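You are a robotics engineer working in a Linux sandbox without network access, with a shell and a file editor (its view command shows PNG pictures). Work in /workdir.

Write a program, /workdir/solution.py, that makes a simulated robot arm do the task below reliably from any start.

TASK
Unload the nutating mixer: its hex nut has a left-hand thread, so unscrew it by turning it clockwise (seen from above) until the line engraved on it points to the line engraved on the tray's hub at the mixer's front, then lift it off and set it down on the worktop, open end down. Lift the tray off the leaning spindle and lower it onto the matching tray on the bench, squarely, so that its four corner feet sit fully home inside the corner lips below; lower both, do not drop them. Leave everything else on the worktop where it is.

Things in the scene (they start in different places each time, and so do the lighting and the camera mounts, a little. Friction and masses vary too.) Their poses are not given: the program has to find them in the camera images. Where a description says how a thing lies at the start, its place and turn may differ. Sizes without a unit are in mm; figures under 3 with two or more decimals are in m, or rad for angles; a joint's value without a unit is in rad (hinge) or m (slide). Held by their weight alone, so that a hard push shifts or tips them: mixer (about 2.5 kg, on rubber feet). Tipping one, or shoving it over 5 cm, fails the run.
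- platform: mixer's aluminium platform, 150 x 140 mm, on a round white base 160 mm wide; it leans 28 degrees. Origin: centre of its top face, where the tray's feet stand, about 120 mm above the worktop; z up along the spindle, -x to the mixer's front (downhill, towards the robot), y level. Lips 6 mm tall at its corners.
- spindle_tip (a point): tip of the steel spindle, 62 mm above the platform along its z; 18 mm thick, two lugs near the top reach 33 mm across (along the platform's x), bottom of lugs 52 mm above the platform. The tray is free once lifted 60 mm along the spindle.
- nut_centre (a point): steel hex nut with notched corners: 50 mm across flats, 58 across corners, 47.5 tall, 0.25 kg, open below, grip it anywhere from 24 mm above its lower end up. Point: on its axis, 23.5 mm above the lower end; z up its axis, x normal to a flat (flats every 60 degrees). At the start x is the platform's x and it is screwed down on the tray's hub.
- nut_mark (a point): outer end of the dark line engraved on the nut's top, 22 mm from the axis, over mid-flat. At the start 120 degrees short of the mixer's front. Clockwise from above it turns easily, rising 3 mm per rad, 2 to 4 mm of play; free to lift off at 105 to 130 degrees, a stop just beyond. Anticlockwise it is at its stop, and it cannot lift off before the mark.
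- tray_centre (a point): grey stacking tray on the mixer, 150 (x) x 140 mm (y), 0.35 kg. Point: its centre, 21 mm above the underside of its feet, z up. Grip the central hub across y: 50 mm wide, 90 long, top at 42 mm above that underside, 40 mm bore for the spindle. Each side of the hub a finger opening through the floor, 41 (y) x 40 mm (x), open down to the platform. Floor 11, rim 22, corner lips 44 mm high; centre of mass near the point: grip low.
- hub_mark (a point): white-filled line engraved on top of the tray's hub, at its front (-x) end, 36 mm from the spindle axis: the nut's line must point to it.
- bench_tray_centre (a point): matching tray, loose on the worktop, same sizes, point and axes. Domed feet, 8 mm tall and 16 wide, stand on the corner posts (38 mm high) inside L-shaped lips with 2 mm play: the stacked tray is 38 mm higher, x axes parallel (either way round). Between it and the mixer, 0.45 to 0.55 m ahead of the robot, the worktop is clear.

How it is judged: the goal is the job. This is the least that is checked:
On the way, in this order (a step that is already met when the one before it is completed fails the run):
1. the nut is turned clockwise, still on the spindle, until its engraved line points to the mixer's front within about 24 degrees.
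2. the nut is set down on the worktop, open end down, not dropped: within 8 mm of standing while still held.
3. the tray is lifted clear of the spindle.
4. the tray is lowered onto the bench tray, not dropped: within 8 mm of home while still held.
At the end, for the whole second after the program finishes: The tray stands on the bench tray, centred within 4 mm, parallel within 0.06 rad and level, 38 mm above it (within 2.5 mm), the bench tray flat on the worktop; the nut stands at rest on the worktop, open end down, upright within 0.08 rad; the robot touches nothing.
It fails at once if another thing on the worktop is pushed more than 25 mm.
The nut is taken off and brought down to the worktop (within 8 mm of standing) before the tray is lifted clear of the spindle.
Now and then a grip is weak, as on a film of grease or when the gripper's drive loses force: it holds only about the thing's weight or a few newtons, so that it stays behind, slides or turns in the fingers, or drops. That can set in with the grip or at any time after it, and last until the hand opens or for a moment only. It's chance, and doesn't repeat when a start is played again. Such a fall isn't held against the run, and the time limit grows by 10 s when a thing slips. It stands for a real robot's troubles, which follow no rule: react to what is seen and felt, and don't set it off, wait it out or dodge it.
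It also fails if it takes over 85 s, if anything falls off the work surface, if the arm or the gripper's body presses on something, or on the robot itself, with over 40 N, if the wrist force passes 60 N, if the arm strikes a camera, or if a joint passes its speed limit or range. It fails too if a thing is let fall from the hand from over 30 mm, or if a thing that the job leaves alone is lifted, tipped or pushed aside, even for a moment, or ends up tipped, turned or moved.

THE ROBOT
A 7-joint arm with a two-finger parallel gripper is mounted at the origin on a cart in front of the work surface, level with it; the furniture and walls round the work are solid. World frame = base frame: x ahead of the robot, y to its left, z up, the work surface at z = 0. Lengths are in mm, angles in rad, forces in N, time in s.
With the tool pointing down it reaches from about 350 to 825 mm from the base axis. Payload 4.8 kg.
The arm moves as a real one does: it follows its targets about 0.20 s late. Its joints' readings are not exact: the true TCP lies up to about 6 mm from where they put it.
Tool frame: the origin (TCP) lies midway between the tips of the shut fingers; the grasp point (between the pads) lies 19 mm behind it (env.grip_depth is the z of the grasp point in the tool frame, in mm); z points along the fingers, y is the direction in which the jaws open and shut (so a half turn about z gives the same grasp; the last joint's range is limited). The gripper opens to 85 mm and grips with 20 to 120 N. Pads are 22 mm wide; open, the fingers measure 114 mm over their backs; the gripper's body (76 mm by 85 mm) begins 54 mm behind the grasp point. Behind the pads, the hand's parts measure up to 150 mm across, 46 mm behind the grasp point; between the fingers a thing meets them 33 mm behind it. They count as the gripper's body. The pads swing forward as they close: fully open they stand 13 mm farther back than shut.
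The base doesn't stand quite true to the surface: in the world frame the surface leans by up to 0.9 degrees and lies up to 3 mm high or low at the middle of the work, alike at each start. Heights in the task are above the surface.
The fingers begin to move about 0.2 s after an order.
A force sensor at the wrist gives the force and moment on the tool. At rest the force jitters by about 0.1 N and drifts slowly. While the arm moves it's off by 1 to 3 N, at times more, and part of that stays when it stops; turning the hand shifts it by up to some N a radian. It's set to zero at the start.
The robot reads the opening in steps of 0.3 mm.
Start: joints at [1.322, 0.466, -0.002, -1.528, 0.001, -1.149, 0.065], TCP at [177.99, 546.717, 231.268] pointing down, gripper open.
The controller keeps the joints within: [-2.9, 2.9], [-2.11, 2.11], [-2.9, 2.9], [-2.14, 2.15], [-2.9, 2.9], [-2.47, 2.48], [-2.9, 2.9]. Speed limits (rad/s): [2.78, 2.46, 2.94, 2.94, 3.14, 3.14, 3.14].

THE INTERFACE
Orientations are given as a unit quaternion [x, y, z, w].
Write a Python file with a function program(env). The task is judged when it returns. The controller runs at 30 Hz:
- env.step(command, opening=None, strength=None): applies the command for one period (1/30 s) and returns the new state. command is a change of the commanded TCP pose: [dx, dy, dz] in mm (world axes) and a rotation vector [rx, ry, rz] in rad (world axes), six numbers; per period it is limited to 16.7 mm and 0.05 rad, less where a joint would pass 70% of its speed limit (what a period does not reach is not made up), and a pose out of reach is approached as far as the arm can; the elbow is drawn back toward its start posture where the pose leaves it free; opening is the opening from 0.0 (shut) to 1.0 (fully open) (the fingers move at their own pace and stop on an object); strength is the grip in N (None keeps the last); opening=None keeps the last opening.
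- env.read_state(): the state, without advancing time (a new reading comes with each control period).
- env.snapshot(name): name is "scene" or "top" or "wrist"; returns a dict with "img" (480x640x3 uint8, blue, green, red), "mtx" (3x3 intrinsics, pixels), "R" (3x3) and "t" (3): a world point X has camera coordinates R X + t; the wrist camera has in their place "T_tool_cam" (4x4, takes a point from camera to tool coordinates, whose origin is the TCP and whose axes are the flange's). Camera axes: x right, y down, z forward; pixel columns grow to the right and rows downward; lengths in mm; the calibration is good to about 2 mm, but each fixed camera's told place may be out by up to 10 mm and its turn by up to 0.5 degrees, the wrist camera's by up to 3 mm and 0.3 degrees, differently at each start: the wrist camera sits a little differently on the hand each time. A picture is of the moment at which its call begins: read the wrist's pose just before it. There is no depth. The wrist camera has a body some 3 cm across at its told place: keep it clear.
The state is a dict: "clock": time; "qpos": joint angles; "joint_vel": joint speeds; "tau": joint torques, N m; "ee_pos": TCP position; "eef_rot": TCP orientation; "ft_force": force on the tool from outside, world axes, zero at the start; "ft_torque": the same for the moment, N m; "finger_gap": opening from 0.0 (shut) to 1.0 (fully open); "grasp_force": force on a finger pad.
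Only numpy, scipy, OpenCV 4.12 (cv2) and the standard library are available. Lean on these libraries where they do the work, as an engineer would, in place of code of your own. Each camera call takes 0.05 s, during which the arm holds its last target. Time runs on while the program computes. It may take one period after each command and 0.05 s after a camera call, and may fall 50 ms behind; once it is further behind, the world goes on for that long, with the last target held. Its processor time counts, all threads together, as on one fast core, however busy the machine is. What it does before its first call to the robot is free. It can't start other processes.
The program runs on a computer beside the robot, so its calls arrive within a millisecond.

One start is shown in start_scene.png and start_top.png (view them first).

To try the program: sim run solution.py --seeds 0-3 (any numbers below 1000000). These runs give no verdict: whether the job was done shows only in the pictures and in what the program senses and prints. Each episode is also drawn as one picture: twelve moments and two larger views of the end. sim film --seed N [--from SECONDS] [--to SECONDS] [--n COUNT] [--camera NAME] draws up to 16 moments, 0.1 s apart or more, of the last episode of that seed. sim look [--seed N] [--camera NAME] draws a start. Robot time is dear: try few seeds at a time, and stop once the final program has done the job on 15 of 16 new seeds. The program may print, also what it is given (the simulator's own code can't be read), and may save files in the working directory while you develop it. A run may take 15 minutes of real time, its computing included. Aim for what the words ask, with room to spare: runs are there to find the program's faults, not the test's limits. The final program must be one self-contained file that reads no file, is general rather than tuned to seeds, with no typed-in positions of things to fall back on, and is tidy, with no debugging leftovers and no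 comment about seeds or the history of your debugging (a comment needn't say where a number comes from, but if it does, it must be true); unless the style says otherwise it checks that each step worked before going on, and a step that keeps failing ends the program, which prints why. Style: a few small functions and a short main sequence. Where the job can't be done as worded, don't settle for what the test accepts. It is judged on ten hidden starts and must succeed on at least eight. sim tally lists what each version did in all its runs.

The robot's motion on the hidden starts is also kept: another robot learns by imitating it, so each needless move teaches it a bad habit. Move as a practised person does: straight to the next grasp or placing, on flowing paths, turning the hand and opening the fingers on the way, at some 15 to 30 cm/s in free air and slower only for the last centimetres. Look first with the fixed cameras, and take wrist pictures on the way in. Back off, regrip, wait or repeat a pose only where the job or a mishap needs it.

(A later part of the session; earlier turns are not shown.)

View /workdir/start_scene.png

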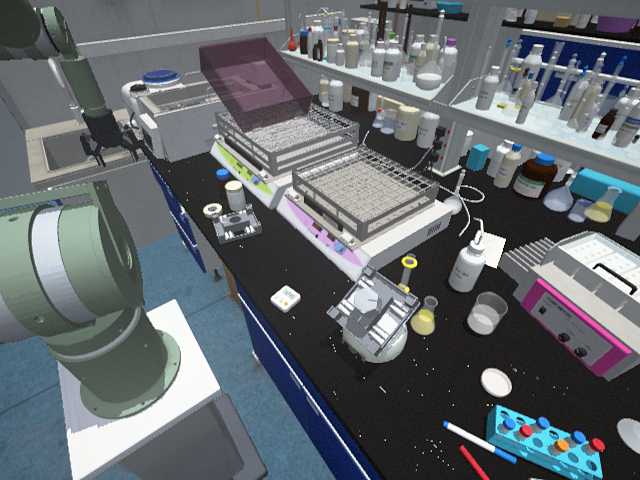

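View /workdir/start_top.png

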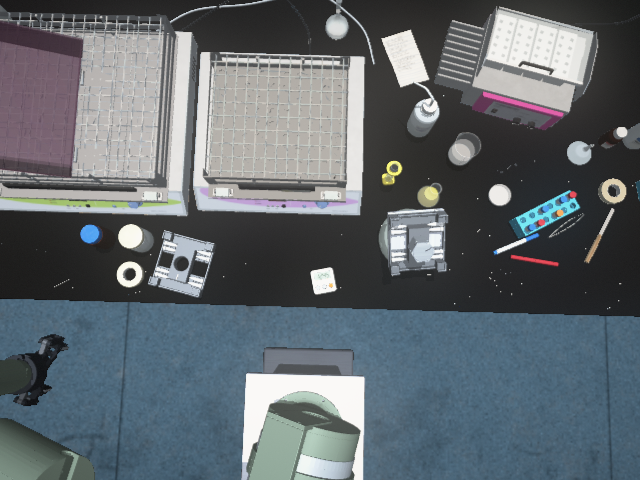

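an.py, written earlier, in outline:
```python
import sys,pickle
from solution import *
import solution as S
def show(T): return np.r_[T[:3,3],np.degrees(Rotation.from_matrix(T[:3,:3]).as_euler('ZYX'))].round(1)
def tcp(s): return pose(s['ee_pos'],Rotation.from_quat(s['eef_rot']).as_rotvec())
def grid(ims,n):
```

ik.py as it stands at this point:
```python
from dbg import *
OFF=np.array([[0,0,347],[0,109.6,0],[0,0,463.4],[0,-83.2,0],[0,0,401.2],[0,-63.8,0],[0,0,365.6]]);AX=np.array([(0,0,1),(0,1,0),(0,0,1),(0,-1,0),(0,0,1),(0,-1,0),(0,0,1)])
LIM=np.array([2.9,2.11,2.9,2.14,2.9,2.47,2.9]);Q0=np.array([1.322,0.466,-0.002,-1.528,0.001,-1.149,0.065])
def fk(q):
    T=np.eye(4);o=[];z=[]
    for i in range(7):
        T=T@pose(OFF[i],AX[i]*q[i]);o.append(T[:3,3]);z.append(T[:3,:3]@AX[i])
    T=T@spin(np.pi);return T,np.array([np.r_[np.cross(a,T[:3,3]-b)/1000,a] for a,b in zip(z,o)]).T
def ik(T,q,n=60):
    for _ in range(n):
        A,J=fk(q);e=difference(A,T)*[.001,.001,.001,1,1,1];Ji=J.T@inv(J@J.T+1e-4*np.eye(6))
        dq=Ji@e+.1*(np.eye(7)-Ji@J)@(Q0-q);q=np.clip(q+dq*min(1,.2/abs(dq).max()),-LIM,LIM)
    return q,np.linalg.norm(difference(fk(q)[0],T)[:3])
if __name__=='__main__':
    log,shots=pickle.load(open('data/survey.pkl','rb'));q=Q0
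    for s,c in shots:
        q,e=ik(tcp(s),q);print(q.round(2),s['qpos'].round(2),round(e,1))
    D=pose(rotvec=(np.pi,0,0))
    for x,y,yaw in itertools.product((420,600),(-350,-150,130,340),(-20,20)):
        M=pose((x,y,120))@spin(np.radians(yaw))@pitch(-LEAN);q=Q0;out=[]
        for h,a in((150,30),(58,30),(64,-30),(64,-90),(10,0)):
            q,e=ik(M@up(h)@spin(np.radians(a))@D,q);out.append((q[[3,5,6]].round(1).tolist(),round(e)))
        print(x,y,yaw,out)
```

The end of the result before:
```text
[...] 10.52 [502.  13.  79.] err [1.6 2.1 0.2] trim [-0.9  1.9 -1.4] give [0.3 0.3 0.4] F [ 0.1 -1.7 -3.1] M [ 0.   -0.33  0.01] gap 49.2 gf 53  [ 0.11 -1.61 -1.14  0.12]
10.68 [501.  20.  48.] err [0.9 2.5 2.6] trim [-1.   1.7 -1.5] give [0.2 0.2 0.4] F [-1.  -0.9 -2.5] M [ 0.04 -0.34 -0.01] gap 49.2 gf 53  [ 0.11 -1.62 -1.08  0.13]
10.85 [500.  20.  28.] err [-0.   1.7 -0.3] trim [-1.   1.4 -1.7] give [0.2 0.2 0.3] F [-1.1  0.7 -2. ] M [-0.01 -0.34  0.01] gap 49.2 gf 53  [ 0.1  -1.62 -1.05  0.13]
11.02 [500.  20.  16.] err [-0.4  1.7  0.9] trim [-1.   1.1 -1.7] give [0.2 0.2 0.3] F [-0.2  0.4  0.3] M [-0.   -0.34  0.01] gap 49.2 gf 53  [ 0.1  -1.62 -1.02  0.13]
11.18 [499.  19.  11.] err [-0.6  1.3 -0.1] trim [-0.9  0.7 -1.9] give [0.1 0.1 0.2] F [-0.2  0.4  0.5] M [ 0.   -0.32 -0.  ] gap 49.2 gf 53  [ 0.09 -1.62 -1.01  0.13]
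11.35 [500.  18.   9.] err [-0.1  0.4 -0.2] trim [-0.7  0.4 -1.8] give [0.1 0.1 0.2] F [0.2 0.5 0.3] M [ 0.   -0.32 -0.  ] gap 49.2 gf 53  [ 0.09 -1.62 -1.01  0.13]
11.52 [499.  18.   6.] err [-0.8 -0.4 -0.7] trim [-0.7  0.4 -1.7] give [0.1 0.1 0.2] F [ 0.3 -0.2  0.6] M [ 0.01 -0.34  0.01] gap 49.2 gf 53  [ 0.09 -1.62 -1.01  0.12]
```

```bash
cd /workdir; cat > t7.py <<'E'
from an import *
from ik import fk
L=load(1);st=L['steps'];T=tcp(L['shots'][1][1]);C=[]
for s,c,*_ in st: T=moved(T,c);C.append(T)
t=np.array([s['clock'] for s,*_ in st]);q=np.array([s['qpos'] for s,*_ in st]);v=np.array([s['joint_vel'] for s,*_ in st])
log,_=pickle.load(open('data/survey.pkl','rb'))
def prep(t,C,S):
    q=np.array([s['qpos'] for s in S]);v=np.array([s['joint_vel'] for s in S]);rows=[]
    P=np.array([c[:3,3] for c in C]);from scipy.spatial.transform import Slerp
    sl=Slerp(t,Rotation.from_matrix([c[:3,:3] for c in C]));a=np.gradient(v,t,axis=0)
    E=[];Js=[]
    for i in range(len(t)):
        tt=max(t[i]-.2,t[0]);W=pose([np.interp(tt,t,P[:,k]) for k in range(3)],sl(tt).as_rotvec());E.append(difference(W,tcp(S[i]))*[1,1,1,400,400,400]);Js.append(fk(q[i])[1]*np.array([1000]*3+[400]*3)[:,None])
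    return np.array(E),np.array(Js),q,v,a
D=[prep(t,C,[s for s,*_ in st]),prep(np.array([s['clock'] for s,_,_ in log]),[pose(p,Rotation.from_quat(Q).as_rotvec()) for s,p,Q in log],[s for s,_,_ in log])]
def stop(q,w):
    z=np.zeros(7);o=[]
    for d in np.diff(q,axis=0,prepend=q[:1]): z=np.clip(z+d/w,-1,1);o.append(z)
    return np.array(o)
for name,feat in dict(va=lambda q,v,a:[v,a],sv=lambda q,v,a:[np.tanh(v/.01),v,a],p1=lambda q,v,a:[stop(q,.001),v,a],p3=lambda q,v,a:[stop(q,.004),v,a],p4=lambda q,v,a:[stop(q,.02),v,a]).items():
  for E,J,q,v,a in D:
    A=np.concatenate([J*f[:,None,:] for f in feat(q,v,a)],2);A=A.reshape(-1,A.shape[2]);y=E.ravel();w=np.linalg.lstsq(A,y,rcond=None)[0]
    print(name,E.std(0).round(2),(y-A@w).reshape(-1,6).std(0).round(2));
    if name in('sv','p1'):print(w.reshape(-1,7).round(4))
for i in range(len(t)-14,len(t)): print(t[i],C[i-6][2,3].round(2),st[i][0]['ee_pos'][2].round(2),st[i][0]['ft_force'].round(1))
for i in range(len(t)):
    if 7.5<t[i]<8.4: print(round(t[i],2),(st[i][0]['ee_pos']-C[i-6][:3,3]).round(1),C[i-6][:3,3].round(1),st[i][0]['ft_force'].round(1),st[i][0]['ft_torque'].round(2),v[i].round(2))
E
python3 t7.py
```

View /workdir/a.png

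```text
va [2.73 2.55 1.33 1.8  1.7  2.38] [2.35 1.9  1.48 1.72 1.38 1.72]
va [2.9  2.2  2.68 1.9  3.15 5.05] [2.59 2.03 2.71 1.4  2.63 1.85]
sv [2.73 2.55 1.33 1.8  1.7  2.38] [2.29 1.68 1.36 1.5  1.29 1.64]
[[-0.0011 -0.0033  0.0006 -0.0048 -0.003  -0.0022 -0.0008]
 [ 0.0167  0.003   0.0015 -0.0034  0.0183 -0.0083  0.0105]
 [ 0.0022 -0.0034  0.0026 -0.0018  0.0023  0.0005  0.0047]]
sv [2.9  2.2  2.68 1.9  3.15 5.05] [2.19 1.64 1.94 1.44 2.15 1.5 ]
[[-0.0014 -0.0058 -0.001  -0.0063 -0.0028 -0.004  -0.0032]
 [ 0.0137  0.0208  0.0165  0.0138  0.0199  0.0152  0.0219]
 [ 0.0016 -0.0025  0.002   0.0001  0.0042  0.0023  0.0051]]
p1 [2.73 2.55 1.33 1.8  1.7  2.38] [2.28 1.66 1.48 1.51 1.25 1.65]
[[-0.0014 -0.0034  0.0001 -0.0013 -0.0008 -0.0036 -0.0007]
 [ 0.0171  0.0043  0.0038 -0.025   0.0121  0.0001  0.0102]
 [ 0.0026 -0.0038  0.0021 -0.002   0.0021  0.      0.0046]]
p1 [2.9  2.2  2.68 1.9  3.15 5.05] [2.43 1.85 2.48 1.39 2.44 1.69]
[[-0.0002 -0.003   0.0006 -0.0028 -0.0013 -0.0025 -0.0021]
 [ 0.0104  0.008   0.0109  0.0027  0.0155  0.0108  0.0203]
 [ 0.0014 -0.0027  0.0018 -0.0002  0.0042  0.0021  0.0052]]
p3 [2.73 2.55 1.33 1.8  1.7  2.38] [2.29 1.64 1.52 1.51 1.23 1.67]
p3 [2.9  2.2  2.68 1.9  3.15 5.05] [2.45 1.87 2.57 1.41 2.49 1.74]
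p4 [2.73 2.55 1.33 1.8  1.7  2.38] [2.12 1.37 1.6  1.54 1.18 1.63]
p4 [2.9  2.2  2.68 1.9  3.15 5.05] [2.51 2.   2.78 1.42 2.62 1.79]
11.1833 9.73 11.31 [-0.5  0.2 -2.5]
11.2167 9.51 10.91 [-0.5  0.3 -2.1]
11.25 9.21 10.55 [-0.4  0.1 -2.3]
11.2833 8.8 10.21 [-0.4 -0.1 -2.4]
11.3167 8.3 9.82 [-0.4  0.5 -2.2]
11.35 7.74 9.35 [-0.1  0.4 -2.6]
11.3833 7.15 8.82 [-0.   0.2 -2.1]
11.4167 6.56 8.19 [-0.2  0.2 -2.6]
11.45 5.97 7.49 [-0.2 -0.2 -2.5]
11.4833 5.38 6.73 [-0.2 -0.  -2.3]
11.5167 4.8 5.92 [-0.1 -0.3 -2.3]
11.55 4.21 5.09 [-0.2  0.1 -2. ]
11.5833 3.62 4.36 [ 2.1  4.6 42.9]
11.6167 3.03 4.13 [  7.5  15.1 116.3]
7.52 [ 2.8 -2.6  1.3] [ 459.  -177.3  162.4] [-1.6  0.5 -2.4] [-0.35  0.29 -0.01] [-0.08  0.    0.11 -0.   -0.1   0.    0.05]
7.55 [ 3.1 -3.   1.5] [ 459.1 -177.1  162.6] [-1.6 -0.1 -3. ] [-0.35  0.31 -0.01] [-0.07 -0.02  0.1  -0.   -0.06 -0.    0.04]
7.58 [ 3.6 -3.4  1.8] [ 459.3 -177.   162.7] [-1.4  0.5 -3. ] [-0.36  0.31 -0.  ] [-0.06 -0.03  0.08 -0.   -0.06 -0.    0.03]
7.62 [ 4.2 -3.9  2.1] [ 459.4 -176.8  162.9] [-1.6  0.8 -4.5] [-0.35  0.32  0.  ] [-0.06 -0.04  0.08 -0.02 -0.05  0.04  0.03]
7.65 [ 4.9 -4.4  2.4] [ 459.5 -176.7  163. ] [-0.8  0.5 -4.9] [-0.35  0.31  0.01] [-0.06 -0.05  0.07 -0.04 -0.06  0.04  0.02]
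7.68 [ 5.6 -4.8  2.8] [ 459.6 -176.5  163.2] [-4.1  3.9 -7.9] [0.09 1.16 0.45] [-0.06 -0.05  0.08 -0.05 -0.08  0.03  0.  ]
7.72 [ 5.9 -4.9  3.2] [ 459.7 -176.4  163.3] [-5.6  5.1 -7.4] [0.08 1.46 0.57] [-0.06 -0.06  0.08 -0.05 -0.09  0.01  0.  ]
7.75 [ 6.  -5.1  3.3] [ 459.8 -176.2  163.5] [-6.9  3.6 -6.1] [0.04 1.6  0.62] [-0.07 -0.07  0.09 -0.05 -0.1  -0.   -0.  ]
7.78 [ 5.9 -5.2  3.2] [ 459.8 -176.   163.6] [-7.5  3.6 -4.9] [0.14 1.61 0.66] [-0.07 -0.08  0.1  -0.05 -0.12 -0.    0.  ]
7.82 [ 5.8 -5.2  3.1] [ 459.9 -175.8  163.7] [-5.9  3.4 -2.6] [0.   1.13 0.43] [-0.07 -0.08  0.1  -0.04 -0.13 -0.   -0.11]
7.85 [ 5.8 -5.4  2.9] [ 459.9 -175.6  163.7] [-3.8  2.9 -3.4] [-0.15  0.74  0.23] [-0.08 -0.09  0.11 -0.03 -0.15  0.   -0.14]
7.88 [ 5.9 -5.5  2.8] [ 459.8 -175.4  163.7] [-1.7  1.5 -3.3] [-0.27  0.52  0.1 ] [-0.08 -0.1   0.11 -0.02 -0.17  0.   -0.14]
7.92 [ 5.9 -5.8  2.6] [ 459.7 -175.1  163.7] [-1.9  0.1 -2.4] [-0.4   0.37 -0.01] [-0.08 -0.11  0.11 -0.01 -0.18 -0.   -0.18]
7.95 [ 5.9 -6.   2.4] [ 459.5 -174.7  163.6] [-0.1  0.5 -2. ] [-0.41  0.36 -0.01] [-0.08 -0.11  0.11 -0.01 -0.19 -0.06 -0.21]
7.98 [ 5.8 -6.1  2.2] [ 459.3 -174.5  163.5] [-1.6  0.5 -0.3] [-0.28  0.33  0.04] [-0.08 -0.12  0.11 -0.01 -0.21 -0.13 -0.23]
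8.02 [ 5.5 -6.2  1.8] [ 459.1 -174.2  163.5] [-3.   1.4  3. ] [0.01 0.28 0.15] [-0.08 -0.13  0.11 -0.01 -0.22 -0.14 -0.26]
8.1 [ 4.3 -5.4  0.6] [ 459.  -173.9  163.4] [-10.9  -1.8  24.8] [ 1.07 -0.04  0.54] [-0.08 -0.13  0.11 -0.01 -0.23 -0.14 -0.29]
8.13 [ 4.1 -5.3  0.4] [ 458.8 -173.7  163.4] [-7.6 -5.  32.1] [ 1.02 -1.11  0.16] [-0.08 -0.14  0.11 -0.01 -0.25 -0.14 -0.31]
8.17 [ 4.1 -5.3  0.5] [ 458.6 -173.4  163.3] [-4.5 -7.3 28. ] [ 0.36 -1.32 -0.2 ] [-0.08 -0.15  0.11 -0.01 -0.25 -0.14 -0.34]
8.2 [ 4.2 -5.4  0.7] [ 458.5 -173.2  163.3] [-1.2 -6.8 15.6] [-0.51 -0.98 -0.48] [-0.08 -0.15  0.11 -0.   -0.26 -0.14 -0.36]
8.23 [ 4.3 -5.4  1. ] [ 458.4 -173.   163.2] [ 0.7 -7.7  5.6] [-1.32 -0.59 -0.75] [-0.08 -0.16  0.12 -0.   -0.27 -0.15 -0.39]
8.27 [ 4.5 -5.3  1.5] [ 458.2 -172.8  163.2] [ 3.3 -6.5  0.1] [-1.44 -0.67 -0.87] [-0.08 -0.17  0.11  0.   -0.28 -0.16 -0.42]
8.3 [ 5.  -5.   1.7] [ 457.9 -172.6  163.6] [ 4.2 -4.8 -1.4] [-1.33 -0.66 -0.82] [-0.08 -0.17  0.12 -0.   -0.29 -0.17 -0.44]
8.33 [ 5.6 -4.7  1.7] [ 457.5 -172.6  164.6] [ 3.9 -5.3 -2.5] [-1.39 -0.49 -0.77] [-0.08 -0.18  0.12 -0.   -0.3  -0.18 -0.47]
8.37 [ 6.3 -4.4  1.5] [ 457.  -172.7  165.9] [ 1.7 -3.7 -2.5] [-1.17 -0.13 -0.54] [-0.08 -0.19  0.12 -0.   -0.3  -0.18 -0.49]
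```

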